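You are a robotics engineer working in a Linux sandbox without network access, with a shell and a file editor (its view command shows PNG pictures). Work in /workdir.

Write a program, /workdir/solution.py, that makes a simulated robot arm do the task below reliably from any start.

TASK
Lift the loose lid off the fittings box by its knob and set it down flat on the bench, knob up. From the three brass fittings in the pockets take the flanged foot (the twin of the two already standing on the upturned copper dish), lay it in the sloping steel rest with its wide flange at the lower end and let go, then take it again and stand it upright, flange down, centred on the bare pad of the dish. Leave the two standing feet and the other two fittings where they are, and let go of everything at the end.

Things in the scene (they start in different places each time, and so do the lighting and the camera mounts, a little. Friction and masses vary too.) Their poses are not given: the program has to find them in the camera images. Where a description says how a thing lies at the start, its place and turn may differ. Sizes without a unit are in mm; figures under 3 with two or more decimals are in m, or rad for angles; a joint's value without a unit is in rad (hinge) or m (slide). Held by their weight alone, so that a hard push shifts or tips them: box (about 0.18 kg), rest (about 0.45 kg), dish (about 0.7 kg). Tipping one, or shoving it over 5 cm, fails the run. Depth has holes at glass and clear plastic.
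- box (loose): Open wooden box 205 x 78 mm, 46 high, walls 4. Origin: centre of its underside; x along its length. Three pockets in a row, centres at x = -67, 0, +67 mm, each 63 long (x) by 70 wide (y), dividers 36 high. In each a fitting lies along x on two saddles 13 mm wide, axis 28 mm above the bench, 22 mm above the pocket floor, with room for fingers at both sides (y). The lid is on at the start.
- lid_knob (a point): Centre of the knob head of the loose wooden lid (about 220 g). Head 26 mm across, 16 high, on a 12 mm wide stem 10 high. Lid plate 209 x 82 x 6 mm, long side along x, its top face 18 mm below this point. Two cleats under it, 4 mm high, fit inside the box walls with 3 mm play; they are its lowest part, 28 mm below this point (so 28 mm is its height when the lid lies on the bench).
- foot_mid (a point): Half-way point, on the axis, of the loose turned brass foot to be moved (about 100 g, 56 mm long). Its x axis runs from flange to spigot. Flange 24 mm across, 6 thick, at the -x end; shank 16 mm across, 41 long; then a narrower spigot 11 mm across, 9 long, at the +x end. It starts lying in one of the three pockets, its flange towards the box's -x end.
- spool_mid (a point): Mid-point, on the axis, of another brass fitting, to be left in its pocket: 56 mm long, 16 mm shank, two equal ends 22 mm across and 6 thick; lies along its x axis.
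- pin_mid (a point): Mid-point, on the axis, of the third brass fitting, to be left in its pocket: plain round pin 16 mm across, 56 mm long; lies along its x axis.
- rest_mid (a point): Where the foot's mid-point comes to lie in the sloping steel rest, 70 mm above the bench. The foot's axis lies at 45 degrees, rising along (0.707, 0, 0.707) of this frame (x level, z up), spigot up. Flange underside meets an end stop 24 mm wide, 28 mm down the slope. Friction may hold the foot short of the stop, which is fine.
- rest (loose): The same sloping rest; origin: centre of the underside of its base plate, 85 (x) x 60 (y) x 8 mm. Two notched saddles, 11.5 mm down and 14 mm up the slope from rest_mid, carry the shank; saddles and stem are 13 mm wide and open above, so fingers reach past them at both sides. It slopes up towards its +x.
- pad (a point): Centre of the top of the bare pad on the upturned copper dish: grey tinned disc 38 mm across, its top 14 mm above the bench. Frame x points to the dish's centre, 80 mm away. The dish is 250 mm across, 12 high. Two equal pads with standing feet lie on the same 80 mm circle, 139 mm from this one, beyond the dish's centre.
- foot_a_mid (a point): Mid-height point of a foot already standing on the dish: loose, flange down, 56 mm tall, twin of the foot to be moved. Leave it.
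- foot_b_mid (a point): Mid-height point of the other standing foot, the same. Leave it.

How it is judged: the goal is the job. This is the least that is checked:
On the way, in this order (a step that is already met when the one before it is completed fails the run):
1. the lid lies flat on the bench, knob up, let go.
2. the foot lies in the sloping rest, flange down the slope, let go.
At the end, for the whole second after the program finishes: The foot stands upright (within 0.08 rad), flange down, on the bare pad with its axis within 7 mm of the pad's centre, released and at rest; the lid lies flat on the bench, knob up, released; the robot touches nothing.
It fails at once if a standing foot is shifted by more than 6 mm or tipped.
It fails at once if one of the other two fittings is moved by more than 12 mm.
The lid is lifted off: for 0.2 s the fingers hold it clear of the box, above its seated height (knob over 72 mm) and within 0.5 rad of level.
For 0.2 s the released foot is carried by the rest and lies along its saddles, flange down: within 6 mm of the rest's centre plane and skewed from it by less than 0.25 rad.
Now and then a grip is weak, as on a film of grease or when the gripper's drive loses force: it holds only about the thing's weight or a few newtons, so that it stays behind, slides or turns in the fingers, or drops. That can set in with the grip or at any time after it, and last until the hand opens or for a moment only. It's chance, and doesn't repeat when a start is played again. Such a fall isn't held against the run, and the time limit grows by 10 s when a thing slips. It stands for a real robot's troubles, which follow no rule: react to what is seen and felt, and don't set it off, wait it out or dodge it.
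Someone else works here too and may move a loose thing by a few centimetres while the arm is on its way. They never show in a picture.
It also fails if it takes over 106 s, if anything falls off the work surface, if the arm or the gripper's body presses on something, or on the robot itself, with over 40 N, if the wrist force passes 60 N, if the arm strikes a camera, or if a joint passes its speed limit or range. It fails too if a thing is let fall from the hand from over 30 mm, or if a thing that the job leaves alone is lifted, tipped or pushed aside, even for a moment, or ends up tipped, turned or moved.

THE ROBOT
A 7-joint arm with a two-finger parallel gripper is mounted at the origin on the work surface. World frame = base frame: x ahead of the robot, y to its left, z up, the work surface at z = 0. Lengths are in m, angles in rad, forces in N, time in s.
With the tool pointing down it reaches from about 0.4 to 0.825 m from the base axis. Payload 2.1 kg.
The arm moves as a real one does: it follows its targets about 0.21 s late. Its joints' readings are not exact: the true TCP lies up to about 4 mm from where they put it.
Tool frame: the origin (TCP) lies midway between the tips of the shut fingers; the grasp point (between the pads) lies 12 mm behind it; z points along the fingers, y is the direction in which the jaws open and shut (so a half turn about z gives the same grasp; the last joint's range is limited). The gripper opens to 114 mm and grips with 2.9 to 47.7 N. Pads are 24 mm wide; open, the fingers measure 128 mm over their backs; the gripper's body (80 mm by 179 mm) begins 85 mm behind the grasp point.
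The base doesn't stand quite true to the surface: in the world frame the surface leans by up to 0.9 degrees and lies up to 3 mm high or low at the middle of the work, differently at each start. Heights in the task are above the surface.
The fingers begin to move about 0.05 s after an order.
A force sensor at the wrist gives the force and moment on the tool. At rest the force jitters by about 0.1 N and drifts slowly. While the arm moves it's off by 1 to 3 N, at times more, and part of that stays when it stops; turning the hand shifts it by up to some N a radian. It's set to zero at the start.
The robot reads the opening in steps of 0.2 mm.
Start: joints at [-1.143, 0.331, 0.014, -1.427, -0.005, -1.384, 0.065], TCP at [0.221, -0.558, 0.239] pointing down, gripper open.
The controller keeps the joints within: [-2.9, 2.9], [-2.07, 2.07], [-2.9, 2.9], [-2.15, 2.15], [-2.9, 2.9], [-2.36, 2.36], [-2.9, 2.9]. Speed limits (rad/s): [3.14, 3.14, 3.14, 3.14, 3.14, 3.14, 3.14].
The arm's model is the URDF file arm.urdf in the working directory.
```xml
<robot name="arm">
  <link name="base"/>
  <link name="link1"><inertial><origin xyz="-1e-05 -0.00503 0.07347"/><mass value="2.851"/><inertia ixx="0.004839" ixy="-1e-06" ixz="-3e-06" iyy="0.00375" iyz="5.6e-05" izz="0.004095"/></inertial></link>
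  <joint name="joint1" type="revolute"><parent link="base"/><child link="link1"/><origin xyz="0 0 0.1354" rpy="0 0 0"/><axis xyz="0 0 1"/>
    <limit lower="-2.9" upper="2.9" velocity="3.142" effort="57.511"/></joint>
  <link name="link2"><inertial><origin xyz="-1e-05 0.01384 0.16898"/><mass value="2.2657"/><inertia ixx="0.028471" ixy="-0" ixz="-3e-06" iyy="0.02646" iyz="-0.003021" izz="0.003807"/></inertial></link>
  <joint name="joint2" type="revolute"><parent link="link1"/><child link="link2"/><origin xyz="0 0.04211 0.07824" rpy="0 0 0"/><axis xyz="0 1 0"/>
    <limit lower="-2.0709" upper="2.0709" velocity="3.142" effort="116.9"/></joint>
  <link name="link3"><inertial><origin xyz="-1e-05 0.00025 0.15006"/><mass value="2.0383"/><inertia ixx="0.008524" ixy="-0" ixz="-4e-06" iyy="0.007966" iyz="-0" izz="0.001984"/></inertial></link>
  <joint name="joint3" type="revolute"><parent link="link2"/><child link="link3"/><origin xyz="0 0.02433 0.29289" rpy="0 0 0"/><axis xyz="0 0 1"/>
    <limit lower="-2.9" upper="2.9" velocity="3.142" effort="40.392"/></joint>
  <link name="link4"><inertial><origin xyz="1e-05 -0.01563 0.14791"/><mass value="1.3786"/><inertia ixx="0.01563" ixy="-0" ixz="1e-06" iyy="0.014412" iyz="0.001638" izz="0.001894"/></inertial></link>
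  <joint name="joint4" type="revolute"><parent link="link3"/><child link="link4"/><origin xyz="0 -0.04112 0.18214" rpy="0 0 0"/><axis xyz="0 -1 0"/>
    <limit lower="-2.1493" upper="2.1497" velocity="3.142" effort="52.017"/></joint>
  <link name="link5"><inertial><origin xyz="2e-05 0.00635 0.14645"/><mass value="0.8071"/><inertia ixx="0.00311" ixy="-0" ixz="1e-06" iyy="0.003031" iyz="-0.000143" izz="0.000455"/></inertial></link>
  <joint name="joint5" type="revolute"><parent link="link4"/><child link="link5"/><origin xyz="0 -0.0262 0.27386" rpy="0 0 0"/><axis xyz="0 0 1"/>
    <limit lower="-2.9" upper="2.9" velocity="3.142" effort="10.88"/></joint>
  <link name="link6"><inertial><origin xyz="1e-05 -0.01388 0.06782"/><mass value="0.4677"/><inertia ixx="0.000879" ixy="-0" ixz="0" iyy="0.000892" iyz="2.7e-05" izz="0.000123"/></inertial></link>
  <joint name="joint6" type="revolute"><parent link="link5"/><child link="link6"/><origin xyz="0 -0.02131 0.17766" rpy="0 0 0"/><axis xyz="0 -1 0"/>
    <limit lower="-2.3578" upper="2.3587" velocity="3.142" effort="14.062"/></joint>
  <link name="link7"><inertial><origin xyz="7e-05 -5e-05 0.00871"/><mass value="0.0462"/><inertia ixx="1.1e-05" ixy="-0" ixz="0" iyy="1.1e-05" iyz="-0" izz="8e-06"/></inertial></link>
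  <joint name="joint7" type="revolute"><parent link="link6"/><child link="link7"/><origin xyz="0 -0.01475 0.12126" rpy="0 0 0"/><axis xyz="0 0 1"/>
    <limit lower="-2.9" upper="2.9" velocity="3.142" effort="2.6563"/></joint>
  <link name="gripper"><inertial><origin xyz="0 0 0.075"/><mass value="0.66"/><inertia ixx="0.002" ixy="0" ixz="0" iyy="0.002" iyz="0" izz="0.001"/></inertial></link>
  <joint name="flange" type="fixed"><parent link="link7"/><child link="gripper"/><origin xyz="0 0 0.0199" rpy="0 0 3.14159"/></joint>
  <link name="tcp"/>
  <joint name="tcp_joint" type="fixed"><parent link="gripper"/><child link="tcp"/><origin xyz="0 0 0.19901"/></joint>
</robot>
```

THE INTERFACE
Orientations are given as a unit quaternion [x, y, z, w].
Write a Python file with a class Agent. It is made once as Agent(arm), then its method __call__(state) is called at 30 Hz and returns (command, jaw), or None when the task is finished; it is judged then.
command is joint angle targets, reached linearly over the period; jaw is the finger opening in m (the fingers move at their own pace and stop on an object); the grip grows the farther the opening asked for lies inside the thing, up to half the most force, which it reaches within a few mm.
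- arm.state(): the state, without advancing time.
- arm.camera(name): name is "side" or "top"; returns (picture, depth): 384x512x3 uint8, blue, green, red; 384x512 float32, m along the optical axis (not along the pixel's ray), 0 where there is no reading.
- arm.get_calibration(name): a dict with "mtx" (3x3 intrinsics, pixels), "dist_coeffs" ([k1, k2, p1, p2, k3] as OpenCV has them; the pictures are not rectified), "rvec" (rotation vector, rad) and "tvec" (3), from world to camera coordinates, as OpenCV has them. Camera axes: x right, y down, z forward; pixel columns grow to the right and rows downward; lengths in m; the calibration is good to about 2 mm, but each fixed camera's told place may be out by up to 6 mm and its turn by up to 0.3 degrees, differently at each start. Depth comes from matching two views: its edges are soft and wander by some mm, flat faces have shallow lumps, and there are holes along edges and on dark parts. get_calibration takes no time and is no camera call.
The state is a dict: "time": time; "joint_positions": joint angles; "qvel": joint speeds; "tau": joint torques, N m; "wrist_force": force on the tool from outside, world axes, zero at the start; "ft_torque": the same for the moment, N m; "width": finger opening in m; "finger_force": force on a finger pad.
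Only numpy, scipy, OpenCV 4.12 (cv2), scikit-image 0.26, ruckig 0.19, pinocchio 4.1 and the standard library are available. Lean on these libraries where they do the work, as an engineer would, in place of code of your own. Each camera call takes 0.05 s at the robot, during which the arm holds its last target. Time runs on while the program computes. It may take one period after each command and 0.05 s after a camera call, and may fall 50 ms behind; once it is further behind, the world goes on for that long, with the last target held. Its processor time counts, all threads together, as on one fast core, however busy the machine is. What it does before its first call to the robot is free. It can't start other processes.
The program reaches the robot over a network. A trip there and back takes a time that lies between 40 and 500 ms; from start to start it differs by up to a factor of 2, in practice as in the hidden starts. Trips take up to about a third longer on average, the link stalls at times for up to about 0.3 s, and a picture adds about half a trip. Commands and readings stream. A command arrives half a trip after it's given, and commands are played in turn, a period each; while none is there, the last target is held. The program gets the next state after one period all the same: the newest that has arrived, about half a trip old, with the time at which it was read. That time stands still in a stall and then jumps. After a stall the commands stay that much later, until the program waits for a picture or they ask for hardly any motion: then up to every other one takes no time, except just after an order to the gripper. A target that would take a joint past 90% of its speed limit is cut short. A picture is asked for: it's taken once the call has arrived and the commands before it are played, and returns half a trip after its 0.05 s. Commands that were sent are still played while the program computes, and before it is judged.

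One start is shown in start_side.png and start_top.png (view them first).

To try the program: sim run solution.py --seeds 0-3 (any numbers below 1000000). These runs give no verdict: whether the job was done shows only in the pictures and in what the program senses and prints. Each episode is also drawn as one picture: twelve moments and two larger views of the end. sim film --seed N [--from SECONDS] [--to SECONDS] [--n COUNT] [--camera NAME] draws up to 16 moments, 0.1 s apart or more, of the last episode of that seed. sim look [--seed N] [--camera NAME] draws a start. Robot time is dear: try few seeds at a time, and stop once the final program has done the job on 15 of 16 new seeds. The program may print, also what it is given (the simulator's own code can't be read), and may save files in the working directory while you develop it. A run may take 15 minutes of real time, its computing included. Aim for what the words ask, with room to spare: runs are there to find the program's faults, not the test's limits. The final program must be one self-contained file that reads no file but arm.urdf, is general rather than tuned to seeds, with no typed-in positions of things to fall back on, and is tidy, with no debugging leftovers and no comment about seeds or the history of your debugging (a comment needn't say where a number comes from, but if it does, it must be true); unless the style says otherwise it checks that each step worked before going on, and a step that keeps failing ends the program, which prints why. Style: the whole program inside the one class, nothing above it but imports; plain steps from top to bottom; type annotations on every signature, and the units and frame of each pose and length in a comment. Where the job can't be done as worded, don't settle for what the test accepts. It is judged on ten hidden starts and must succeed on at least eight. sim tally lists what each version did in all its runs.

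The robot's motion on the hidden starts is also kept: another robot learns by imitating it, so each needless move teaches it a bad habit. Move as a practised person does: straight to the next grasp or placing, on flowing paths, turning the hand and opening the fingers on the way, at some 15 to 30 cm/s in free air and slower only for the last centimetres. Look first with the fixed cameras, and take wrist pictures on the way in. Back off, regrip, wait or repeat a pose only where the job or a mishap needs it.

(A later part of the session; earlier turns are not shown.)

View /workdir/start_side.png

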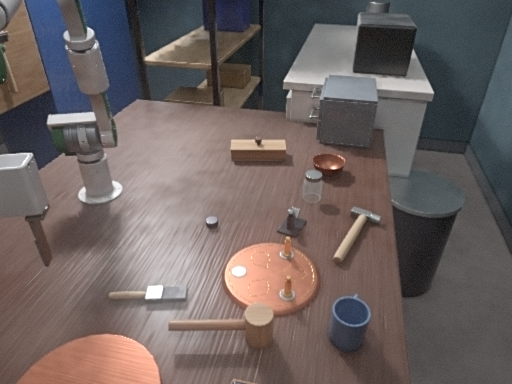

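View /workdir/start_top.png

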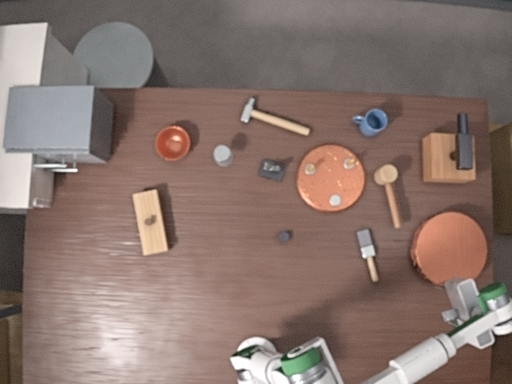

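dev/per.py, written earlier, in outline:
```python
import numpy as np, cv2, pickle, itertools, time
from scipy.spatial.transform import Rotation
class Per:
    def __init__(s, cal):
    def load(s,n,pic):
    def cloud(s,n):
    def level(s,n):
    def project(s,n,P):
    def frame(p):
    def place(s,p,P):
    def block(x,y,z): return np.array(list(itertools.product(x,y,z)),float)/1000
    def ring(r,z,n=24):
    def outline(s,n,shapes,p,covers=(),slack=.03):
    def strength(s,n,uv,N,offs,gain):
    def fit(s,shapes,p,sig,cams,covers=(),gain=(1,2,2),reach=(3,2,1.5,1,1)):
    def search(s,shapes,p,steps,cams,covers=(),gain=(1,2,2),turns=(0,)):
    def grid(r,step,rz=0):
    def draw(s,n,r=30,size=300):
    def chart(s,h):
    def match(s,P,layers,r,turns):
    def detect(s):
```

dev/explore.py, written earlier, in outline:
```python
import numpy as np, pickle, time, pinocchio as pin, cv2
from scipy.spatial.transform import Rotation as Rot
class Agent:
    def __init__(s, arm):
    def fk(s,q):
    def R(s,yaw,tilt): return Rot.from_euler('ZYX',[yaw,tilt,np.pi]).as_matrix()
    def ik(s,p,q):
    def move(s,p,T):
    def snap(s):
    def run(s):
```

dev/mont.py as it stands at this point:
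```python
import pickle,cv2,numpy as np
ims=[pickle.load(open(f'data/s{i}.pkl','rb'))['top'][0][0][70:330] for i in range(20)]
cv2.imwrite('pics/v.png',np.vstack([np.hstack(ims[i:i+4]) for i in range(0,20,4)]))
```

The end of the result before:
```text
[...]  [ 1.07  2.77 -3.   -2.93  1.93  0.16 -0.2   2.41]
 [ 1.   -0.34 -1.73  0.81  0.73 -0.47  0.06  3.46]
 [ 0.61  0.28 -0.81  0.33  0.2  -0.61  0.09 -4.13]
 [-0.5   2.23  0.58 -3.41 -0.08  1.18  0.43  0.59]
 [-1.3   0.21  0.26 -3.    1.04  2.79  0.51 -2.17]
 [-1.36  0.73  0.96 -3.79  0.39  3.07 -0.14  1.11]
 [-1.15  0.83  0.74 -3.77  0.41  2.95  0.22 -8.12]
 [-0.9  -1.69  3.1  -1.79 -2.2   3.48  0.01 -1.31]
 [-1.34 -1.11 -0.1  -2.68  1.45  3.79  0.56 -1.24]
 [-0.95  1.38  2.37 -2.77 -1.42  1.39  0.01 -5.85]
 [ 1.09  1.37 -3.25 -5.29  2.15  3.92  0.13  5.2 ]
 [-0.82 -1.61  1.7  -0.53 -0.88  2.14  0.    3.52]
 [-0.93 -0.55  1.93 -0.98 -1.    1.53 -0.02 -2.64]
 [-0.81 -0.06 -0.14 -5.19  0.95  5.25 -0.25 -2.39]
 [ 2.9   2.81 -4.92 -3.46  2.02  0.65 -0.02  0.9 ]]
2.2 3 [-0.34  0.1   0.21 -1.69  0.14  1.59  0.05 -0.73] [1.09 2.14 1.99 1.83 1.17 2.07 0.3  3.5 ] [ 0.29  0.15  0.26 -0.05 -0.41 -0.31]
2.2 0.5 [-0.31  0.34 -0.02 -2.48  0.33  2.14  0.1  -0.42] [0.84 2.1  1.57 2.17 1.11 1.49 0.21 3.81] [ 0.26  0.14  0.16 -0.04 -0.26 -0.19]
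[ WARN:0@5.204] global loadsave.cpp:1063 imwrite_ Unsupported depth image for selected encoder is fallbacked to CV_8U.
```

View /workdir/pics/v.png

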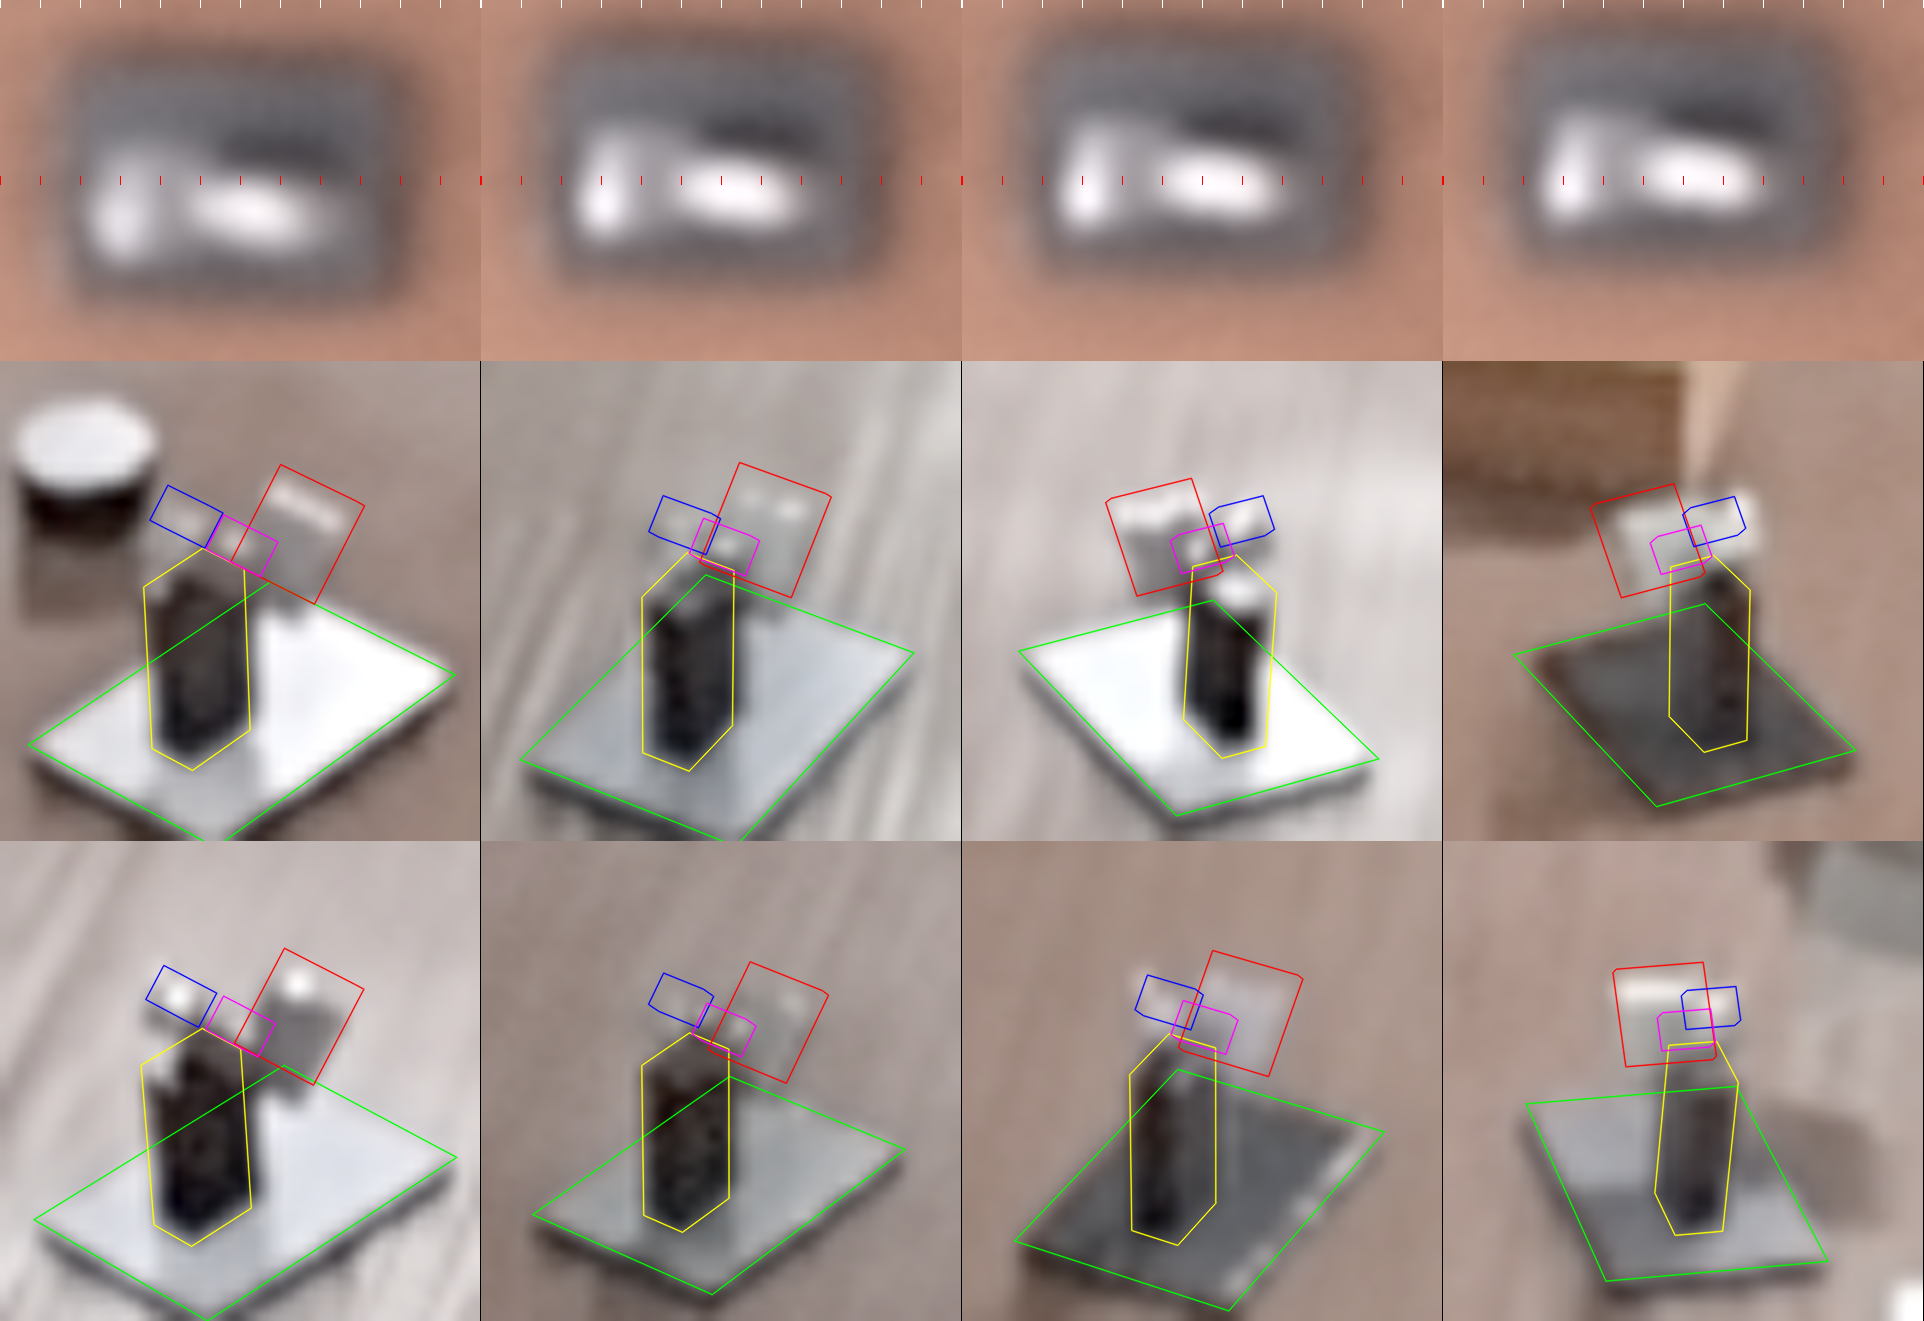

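```bash
cd /workdir; cat > dev/den.py <<'E'
from per import *
class Den(Per):
    GAM=1.;PRE=.8;SIG=1.2;LOC=3.;FLOOR=1.
    def load(s,n,pic):
        super().load(n,pic); c=s.cams[n]
        y=cv2.cvtColor(255*(c['bgr'].astype(np.float32)/255)**s.GAM,cv2.COLOR_BGR2YCrCb); y[...,0]=cv2.GaussianBlur(y[...,0],(0,0),s.PRE); c['img']=y
    def window(s,n,parts,p,pad):
        uv=s.project(n,s.place(p,np.vstack(parts)))[0]; lo=np.maximum(uv.min(0)-pad,0).astype(int); hi=np.minimum(uv.max(0)+pad+2,(512,384)).astype(int)
        return np.s_[lo[1]:hi[1],lo[0]:hi[0]]
    def fill(s,n,P,win):
        h=cv2.convexHull(s.project(n,P)[0].astype(np.float32))[:,0]; e=np.roll(h,-1,0)-h; N=np.c_[-e[:,1],e[:,0]]/(np.linalg.norm(e,axis=1)[:,None]+1e-9)
        v,u=np.ogrid[win]; d=(N[:,0,None,None]*(u.astype(np.float32)-h[:,0,None,None])+N[:,1,None,None]*(v.astype(np.float32)-h[:,1,None,None])).min(0)
        return (d+.5).clip(0,1)
    def layers(s,n,parts,p,win):
        free=1; out=[]
        for V in parts:
            a=free*s.fill(n,s.place(p,V),win); out.append(a); free=free-a
        return cv2.GaussianBlur(np.dstack(out+[free]),(0,0),s.SIG)
    def dfit(s,parts,p,sig,cams,covers=(),its=8):
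        p0=np.array(p,float); p=p0.copy(); sig=np.array(sig,float); free=np.flatnonzero(sig); s.dd={}
        for it in range(its):
            H=np.diag(1/sig[free]**2); b=H@(p0-p)[free]; q=[]
            for n in cams:
                win=s.window(n,parts,p,7); I=s.cams[n]['img'][win]; A=s.layers(n,parts,p,win); K=A.shape[2]
                w=cv2.dilate((A[...,-1]<.5).astype(np.uint8),np.ones((9,9))).astype(np.float32)
                hid=np.zeros_like(w)
                for c in covers: hid=np.maximum(hid,s.fill(n,c,win))
                zmin=s.project(n,s.place(p,np.vstack(parts)))[1].min(); d=s.cams[n]['depth'][win]
                hid=np.maximum(hid,cv2.morphologyEx(((d>0)&(d<zmin-.03)).astype(np.float32),cv2.MORPH_OPEN,np.ones((2,2))))
                w*=1-cv2.dilate(hid,np.ones((5,5)))
                if w.sum()<20: continue
                m=w>0; a=A[m]; G=np.linalg.inv(a.T@a+.05*np.eye(K)); mean=I[m].mean(0); C=G@a.T@(I[m]-mean)+mean
                res=I-A@C; pure=(A>.85)*w[...,None]; F=np.empty(A.shape+(3,),np.float32)
                for k in range(K):
                    t=cv2.GaussianBlur((np.dstack([res,np.ones_like(w)])*pure[...,k:k+1]).astype(np.float32),(0,0),s.LOC); F[:,:,k]=C[k]+t[...,:3]/(t[...,3:]+.02)
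                F=F[m]; r=I[m]-np.einsum('nk,nkc->nc',a,F)
                J=np.stack([np.einsum('nk,nkc->nc',(s.layers(n,parts,p+h*np.eye(5)[i],win)[m]-a)/h,F) for i in free for h in [3e-4 if i<3 else 5e-3]],2)
                edge=a.max(1)<.9; cov=r[edge].T@r[edge]/(edge.sum()+1)+s.FLOOR*np.eye(3); W=np.linalg.inv(np.linalg.cholesky(cov))
                r=r@W.T; J=W@J; rw=1/(1+(r**2).sum(1)/6)/8
                J=J-(a@(G@(a.T@J.reshape(len(a),-1)))).reshape(J.shape)
                Jf=J.reshape(-1,len(free)); ww=np.repeat(rw,3); H=H+Jf.T@(Jf*ww[:,None]); b=b+Jf.T@(ww*r.ravel())
                pred=I*0; pred[m]=np.einsum('nk,nkc->nc',a,F); s.dd[n]=(I,pred,np.linalg.slogdet(cov)[1])
            step=np.linalg.solve(H,b); p[free]+=step*1.3
            if (abs(step)<.1*np.sqrt(np.diag(np.linalg.inv(H)))).all(): break
        s.sd=np.sqrt(np.diag(np.linalg.inv(H))); s.its=it
        return p
    def dsearch(s,parts,p,steps,cams,turns=(0,)):
        best=(-1,p)
        for t in turns:
            q=np.array(p,float); q[3]+=t; score=0
            for n in cams:
                win=s.window(n,parts,q,5); A=s.layers(n,parts,q,win); w=cv2.dilate((A[...,-1]<.5).astype(np.uint8),np.ones((7,7))).astype(np.float32)
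                c=s.place(q,np.vstack(parts)).mean(0); sh=s.project(n,c+steps)[0]-s.project(n,c)[0]; r=int(abs(sh).max())+2
                I=cv2.getRectSubPix(s.cams[n]['img'][...,0].copy(),(1,1),(0,0))
                I=np.pad(s.cams[n]['img'],((r,r),(r,r),(0,0)),'edge')[win[0].start:win[0].stop+2*r,win[1].start:win[1].stop+2*r]; I=(I-I.mean((0,1)))*np.float32([1,2.5,2.5])
                a=A[w>0]; ev,U=np.linalg.eigh(a.T@a+.5*np.eye(a.shape[1])*1e-2); B=((A*w[...,None])@(U/np.sqrt(ev))).astype(np.float32)
                cor=lambda x,k:cv2.matchTemplate(np.ascontiguousarray(x),np.ascontiguousarray(k),cv2.TM_CCORR)
                flat=sum(cor(I[...,c],w)**2 for c in range(3))/w.sum(); tot=cor((I*I).sum(2),w)
                ex=sum(cor(I[...,c],B[...,k])**2 for c in range(3) for k in range(B.shape[2]))
                R2=((ex-flat)/(tot-flat+30*w.sum())).astype(np.float32)
                score=score+cv2.remap(R2,(sh+r)[None].astype(np.float32),None,cv2.INTER_LINEAR)[0]/len(cams)
            k=np.argmax(score)
            if score[k]>best[0]: q[:3]+=steps[k]; best=(score[k],q)
        return best[1],best[0]
    def ddraw(s,n,size=200):
        I,pred,_=s.dd[n]; f=lambda y:cv2.resize((255*(cv2.cvtColor(y.astype(np.float32),cv2.COLOR_YCrCb2BGR).clip(0,255)/255)**(.7/s.GAM)).astype(np.uint8),(size,size),interpolation=cv2.INTER_CUBIC)
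        return np.hstack([f(I),f(pred)])
    def models(s):
        B=s.block; tl=lambda P:s.place([0,0,.07,0,-np.pi/4],P)
        s.lid=[s.ring(13,(64,76),12),B((-104.5,104.5),(-41,41),(52,)),B((-104,104),(-40,40),(0,52))]
        s.rest=[tl(B((-15,17),(-6.5,6.5),(-16,-5))),B((s.X1,),(-6.5,6.5),(8,58)),B((s.X0,s.X1),(-6.5,6.5),(8,55)),tl(B((-32,-28),(-12,12),(-17,s.ST))),B((-42.5,42.5),(-30,30),(8,)),B((-42.5,42.5),(-30,30),(0,8))]
        s.pad=[s.ring(19,(14,),16)]
    X0=3;X1=23;ST=9
E
cat > dev/t4.py <<'E'
import sys; sys.path.insert(0,'dev')
from den import *
np.set_printoptions(precision=2,suppress=True,linewidth=200)
S=[]
for i in range(20):
    d=pickle.load(open(f'data/s{i}.pkl','rb')); s=Den(d['cal']); s.models()
    for n in s.cams: s.load(n,d[n][0]); s.level(n)
    S.append((s,d,s.detect()))
base=dict(GAM=1.,PRE=.8,SIG=1.2,LOC=3.,FLOOR=1.,X0=3,X1=23,ST=9)
for j,var in enumerate(eval(sys.argv[1])):
  for k,v in {**base,**var}.items(): setattr(Den,k,v)
  RES=[];E=[];rows=[];t=time.process_time()
  for s,d,(lid,rest,pad,dish) in S:
    s.models()
    for n in s.cams: s.load(n,d[n][0])
    A=[];B=[];e=[];ims=[]
    for sh,p,sig in((s.lid,lid,[.02,.02,0,.2,0]),(s.rest,rest,[.02,.02,0,.2,0]),(s.pad,pad,[.02,.02,0,0,0])):
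        a=s.dfit(sh,p,sig,['top']); ims.append(s.ddraw('top',160)); e+=[s.dd['top'][2]]
        b,sc=s.dsearch(sh,a,s.grid(.024,.002),['side'])
        b=s.dfit(sh,b,sig,['side']); ims.append(s.ddraw('side',160)); e+=[s.dd['side'][2],sc]
        A.append(a);B.append(b)
    A=np.array(A);B=np.array(B); D=(A-B)[:,:2]*1000;E.append(e); rows.append(np.hstack(ims))
    M=np.zeros((6,3)); M[::2,0]=1;M[1::2,1]=1;M[::2,2]=-A[:,1];M[1::2,2]=A[:,0]-.55
    co=np.linalg.lstsq(M,D.ravel(),rcond=None)[0]; r=D.ravel()-M@co; RES.append(np.r_[r,((A-B)[:2,3]-co[2]/1000)*57.3])
  print(var,np.mean(RES,0),np.std(RES,0),np.mean(E,0),round((time.process_time()-t)/20,2))
  if j==0: print(np.array(RES)); cv2.imwrite('pics/v.png',np.vstack(rows[:10]))
E
OMP_NUM_THREADS=1 python dev/t4.py "[{},dict(GAM=1.6),dict(PRE=.4,SIG=.9),dict(LOC=6),dict(LOC=2),dict(FLOOR=6),dict(X0=0,X1=20),dict(X0=0,X1=24),dict(X0=5,X1=25),dict(ST=6),dict(ST=12)]"
```

View /workdir/pics/v.png

```text
{} [-0.02 -0.22 -0.    0.18  0.02  0.04 -0.08 -0.15] [0.37 1.58 0.64 0.75 0.42 1.59 0.31 0.95] [6.21 6.64 0.84 4.84 5.82 0.78 5.95 6.52 0.85] 0.1
[[ 0.4  -2.28 -0.78  0.31  0.38  1.97  0.25  0.25]
 [-0.19 -1.9  -0.66 -1.54  0.85  3.44  0.26 -1.22]
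 [ 0.26 -0.56 -0.74  0.32  0.48  0.23 -0.42 -0.34]
 [-0.5   2.26  0.88  0.06 -0.38 -2.32 -0.12  1.21]
 [-0.22 -1.55  0.54  0.59 -0.32  0.96 -0.37  1.26]
 [-0.68  1.72  0.6   1.    0.08 -2.71 -0.14  0.14]
 [-0.06  1.17  0.4  -0.65 -0.34 -0.52  0.22 -0.91]
 [-0.11  2.13 -0.15 -0.24  0.26 -1.9   0.    0.78]
 [ 0.06  1.18 -0.21 -0.07  0.14 -1.11 -0.36 -1.09]
 [ 0.44 -0.13 -0.71  0.19  0.27 -0.05  0.15  0.07]
 [ 0.03 -0.28  0.19  0.64 -0.22 -0.35 -0.35  1.33]
 [-0.16  1.14  0.22 -0.71 -0.07 -0.44  0.65 -1.16]
 [ 0.59 -3.67 -0.07  1.68 -0.52  2.   -0.1   0.45]
 [ 0.23 -0.83 -0.77 -0.6   0.54  1.43  0.08 -0.82]
 [-0.56  0.07  0.86  0.93 -0.31 -1.   -0.15 -2.36]
 [-0.12 -0.86  0.61  0.8  -0.49  0.06 -0.32  0.51]
 [-0.56 -0.87  1.08 -0.06 -0.52  0.93 -0.43 -1.07]
 [-0.15  0.06  0.3  -0.63 -0.15  0.57 -0.17 -0.2 ]
 [ 0.61 -2.36 -0.61  0.62 -0.    1.74 -0.64  0.24]
 [ 0.22  1.17 -1.04  1.    0.82 -2.17  0.27  0.05]]
{'GAM': 1.6} [-0.12 -0.57  0.18  0.18 -0.05  0.39 -0.   -0.1 ] [0.35 1.5  0.59 0.7  0.4  1.61 0.25 1.12] [6.08 6.79 0.86 4.82 6.01 0.76 6.57 7.86 0.84] 0.1
{'PRE': 0.4, 'SIG': 0.9} [-0.03 -0.39  0.01  0.17  0.02  0.23 -0.08 -0.06] [0.35 1.58 0.58 0.73 0.39 1.52 0.32 0.78] [6.79 7.33 0.82 5.51 6.67 0.74 7.04 7.74 0.82] 0.11
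{'LOC': 6} [ 0.07 -0.44 -0.15  0.39  0.07  0.05 -0.09  0.06] [0.38 1.65 0.63 0.73 0.41 1.59 0.36 1.04] [6.6  7.28 0.84 5.23 6.13 0.78 6.21 6.85 0.85] 0.11
{'LOC': 2} [-0.   -0.14 -0.04  0.12  0.04  0.01 -0.07 -0.11] [0.36 1.56 0.62 0.78 0.41 1.58 0.3  1.05] [5.93 6.2  0.84 4.55 5.62 0.78 5.62 6.25 0.85] 0.11
{'FLOOR': 6} [-0.01 -0.05  0.02  0.23 -0.01 -0.19 -0.14 -0.48] [0.39 1.43 0.67 0.88 0.42 1.65 0.28 1.33] [9.15 9.4  0.84 7.97 8.9  0.78 8.34 8.75 0.85] 0.1
{'X0': 0, 'X1': 20} [-0.02 -0.35  0.06  0.43 -0.04 -0.08 -0.09  0.01] [0.35 1.61 0.58 0.8  0.39 1.57 0.31 0.97] [6.21 6.64 0.84 4.87 5.83 0.77 5.95 6.52 0.85] 0.1
{'X0': 0, 'X1': 24} [-0.02 -0.21 -0.01  0.17  0.02  0.05 -0.08 -0.11] [0.38 1.59 0.64 0.72 0.41 1.58 0.31 1.12] [6.21 6.64 0.84 4.8  5.81 0.78 5.95 6.52 0.85] 0.11
{'X0': 5, 'X1': 25} [-0.02 -0.17 -0.03  0.08  0.05  0.09 -0.08 -0.33] [0.42 1.59 0.75 0.75 0.46 1.58 0.31 1.01] [6.21 6.64 0.84 4.8  5.85 0.78 5.95 6.52 0.85] 0.11
{'ST': 6} [-0.09 -0.06  0.03 -0.14  0.06  0.2  -0.07 -0.01] [0.39 1.55 0.64 0.79 0.4  1.63 0.31 1.02] [6.21 6.64 0.84 5.08 5.87 0.78 5.95 6.52 0.85] 0.11
{'ST': 12} [ 0.01 -0.25 -0.02  0.25  0.01  0.01 -0.09 -0.27] [0.4  1.65 0.66 0.82 0.42 1.54 0.31 1.  ] [6.21 6.64 0.84 4.7  5.91 0.78 5.95 6.52 0.85] 0.11
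```

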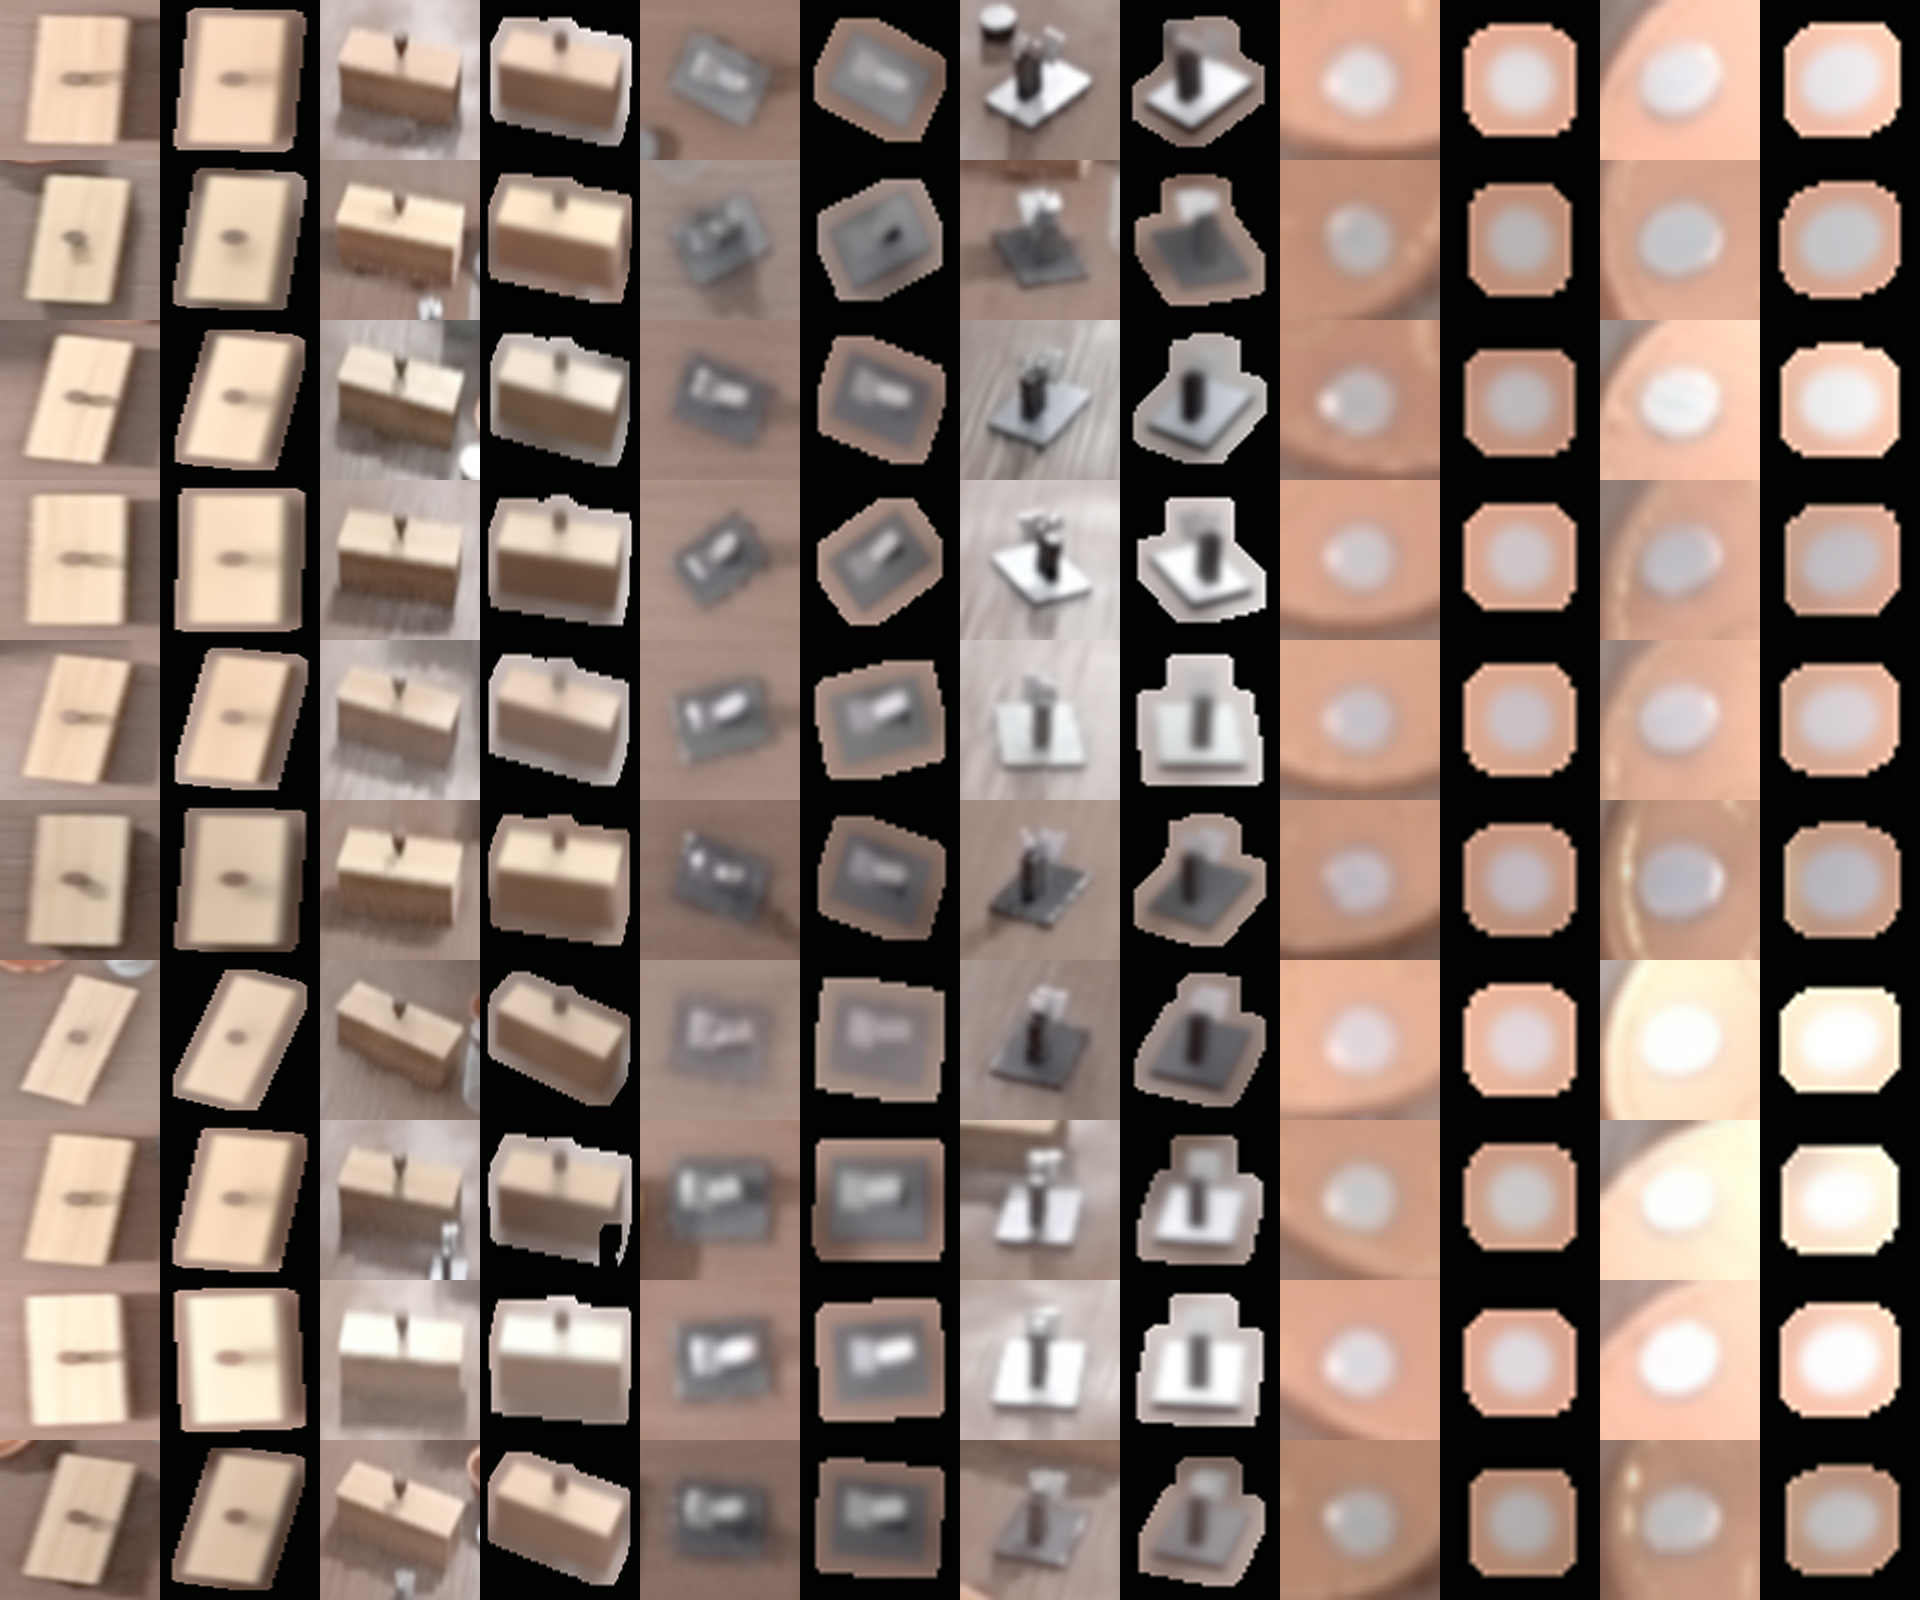

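```bash
cd /workdir; cat > dev/t5.py <<'E'
import sys; sys.path.insert(0,'dev')
from den import *
from explore import Agent
np.set_printoptions(precision=2,suppress=True,linewidth=200)
d=pickle.load(open('data/e3.pkl','rb')); a=Agent(None); s=Den(d['cal']); Den.PRE=.5; Den.SIG=.95
def body(T,eye,hx=23,hy=89.5,z0=-199,z1=-119,r=8):
    an=np.linspace(0,np.pi/2,3); c=np.array([[sx*(hx-r+r*np.cos(t)),sy*(hy-r+r*np.sin(t))] for sx in(-1,1) for sy in(-1,1) for t in an])
    at=lambda z:np.c_[c,np.full(len(c),z)]/1000
    e=(eye-T[:3,3])@T[:3,:3]*1000; parts=[]
    if e[2]<z0: parts.append(at(z0))
    if abs(e[0])>hx: parts.append(s.block((np.sign(e[0])*hx,),(-hy+r/2,hy-r/2),(z0,z1)))
    parts.append(np.vstack([at(z0),at(z1)]))
    w=lambda P:P@T[:3,:3].T+T[:3,3]
    return [w(P) for P in parts],[w(s.ring(24,(-199,-340),8))]
def run(i,n,**k):
    p=d['pics'][i]; T=a.fk(p['state']['joint_positions']); s.load(n,p[n]); parts,cov=body(T,s.cams[n]['pose'][:3,3],**k)
    q,sc=s.dsearch(parts,np.zeros(5),s.grid(.012,.003,.012),[n]) if 'q' not in p else (p['q2'].get(n,None),0) if 0 else s.dsearch(parts,np.zeros(5),s.grid(.012,.003,.0),[n])
    q=s.dfit(parts,q,[.005,.005,.005,0,0],[n],cov,12); return q,T,parts
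ims=[]
for i,n in [(1,'side'),(2,'side'),(3,'side'),(5,'side'),(6,'top'),(6,'side'),(7,'top'),(8,'top')]:
    q,T,parts=run(i,n); print(i,n,q*1000,s.dd[n][2])
    c=s.project(n,(T@[0,0,-.11,1])[:3])[0].round(); r=100 if i<6 else 50; k=500/(2*r+1)
    im=cv2.resize((255*(cv2.getRectSubPix(s.cams[n]['bgr'],(2*r+1,2*r+1),tuple(c))/255.)**.7).astype(np.uint8),(500,500),interpolation=cv2.INTER_CUBIC)
    w=d['pics'][i]['state']['width']*500
    for P in parts+[s.block((-12,12),(g*w,g*(w+7)),(-100,0))@T[:3,:3].T+T[:3,3] for g in(-1,1)]:
        cv2.polylines(im,[cv2.convexHull((((s.project(n,P+q[:3])[0]-c+r+.5)*k-.5)*16).astype(np.int32))],True,(0,255,0),1,cv2.LINE_AA,4)
    ims.append(im)
cv2.imwrite('pics/v.png',np.vstack([np.hstack(ims[:4]),np.hstack(ims[4:])]))
for key,vals in dict(hx=(21,22,23,24,25,26),hy=(87,88,89,90,91),z1=(-122,-121,-120,-119,-118,-117),r=(4,6,8,10)).items():
    for v in vals:
        o=[]
        for i,n in [(1,'side'),(2,'side'),(3,'side'),(5,'side'),(6,'top'),(6,'side'),(7,'top'),(7,'side'),(8,'top')]: run(i,n,**{key:v}); o.append(s.dd[n][2])
        print(key,v,np.array(o),np.mean(o).round(2))
for i in (0,6,7):
    d=pickle.load(open(f'data/s{i}.pkl','rb')); s=Den(d['cal']); s.load('top',d['top'][0]); s.level('top'); P=s.cloud('top'); m=(P[...,0]>.6)&(P[...,1]>0)&(P[...,1]<.3)&(P[...,2]>.08); print('jar',np.median(P[m],0)*1000)
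E
OMP_NUM_THREADS=1 python dev/t5.py
```

View /workdir/pics/v.png

```text
1 side [2.87 3.64 0.88 0.   0.  ] 7.2118173018426965
2 side [2.38 0.2  1.83 0.   0.  ] 7.485451952385543
3 side [ 6.8  -1.98  3.19  0.    0.  ] 7.620039374761778
5 side [ 3.3   2.24 -0.35  0.    0.  ] 7.426774377988333
6 top [ 1.54 -4.06  7.32  0.    0.  ] 7.054240411044219
6 side [ 6.05 -4.92 -0.21  0.    0.  ] 7.786340185535929
7 top [ 5.57 -3.11 -2.04  0.    0.  ] 7.8356861870130885
8 top [ 5.07 -2.79 -2.83  0.    0.  ] 6.565055344369544
hx 21 [7.81 7.93 8.04 7.28 7.37 7.88 7.69 7.86 6.2 ] 7.56
hx 22 [7.58 7.56 7.85 7.33 7.26 7.83 8.05 7.65 6.07] 7.46
hx 23 [7.21 7.49 7.62 7.43 7.05 7.79 7.84 7.48 6.57] 7.39
hx 24 [6.8  7.36 7.44 7.55 6.82 7.71 7.26 7.3  6.57] 7.2
hx 25 [7.47 7.11 7.53 7.69 6.68 7.65 6.82 7.1  6.37] 7.16
hx 26 [7.95 7.03 7.85 7.81 6.51 7.63 6.88 6.95 5.97] 7.17
hy 87 [6.98 6.93 7.42 7.47 7.19 7.81 7.78 7.36 6.59] 7.28
hy 88 [7.   7.17 7.36 7.44 7.14 7.79 7.78 7.42 6.6 ] 7.3
hy 89 [7.14 7.57 7.44 7.39 7.07 7.79 7.82 7.47 6.55] 7.36
hy 90 [7.29 7.23 7.63 7.47 7.04 7.8  7.91 7.54 6.55] 7.38
hy 91 [7.48 7.19 7.74 7.64 7.03 7.86 7.94 7.79 6.55] 7.47
z1 -122 [7.3  7.37 7.73 7.82 7.16 8.08 7.82 7.5  6.64] 7.49
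z1 -121 [7.29 7.47 7.64 7.73 7.15 7.97 7.83 7.48 6.64] 7.47
z1 -120 [7.24 7.23 7.57 7.61 7.13 7.9  7.83 7.46 6.66] 7.4
z1 -119 [7.21 7.49 7.62 7.43 7.05 7.79 7.84 7.48 6.57] 7.39
z1 -118 [7.2  7.43 7.74 7.34 7.03 7.64 7.84 7.5  6.58] 7.37
z1 -117 [7.16 7.23 7.95 7.39 6.98 7.5  7.83 7.56 6.61] 7.36
r 4 [7.69 7.32 7.72 8.08 7.23 7.82 7.93 7.57 6.67] 7.56
r 6 [7.41 7.27 7.61 8.11 7.15 7.8  7.85 7.46 6.58] 7.47
r 8 [7.21 7.49 7.62 7.43 7.05 7.79 7.84 7.48 6.57] 7.39
r 10 [7.1  7.4  7.58 7.44 7.01 7.82 7.86 7.54 6.49] 7.36
jar [717.82 178.13  85.9 ]
jar [765.21 150.67  93.37]
jar [757.3  108.39  87.87]
```

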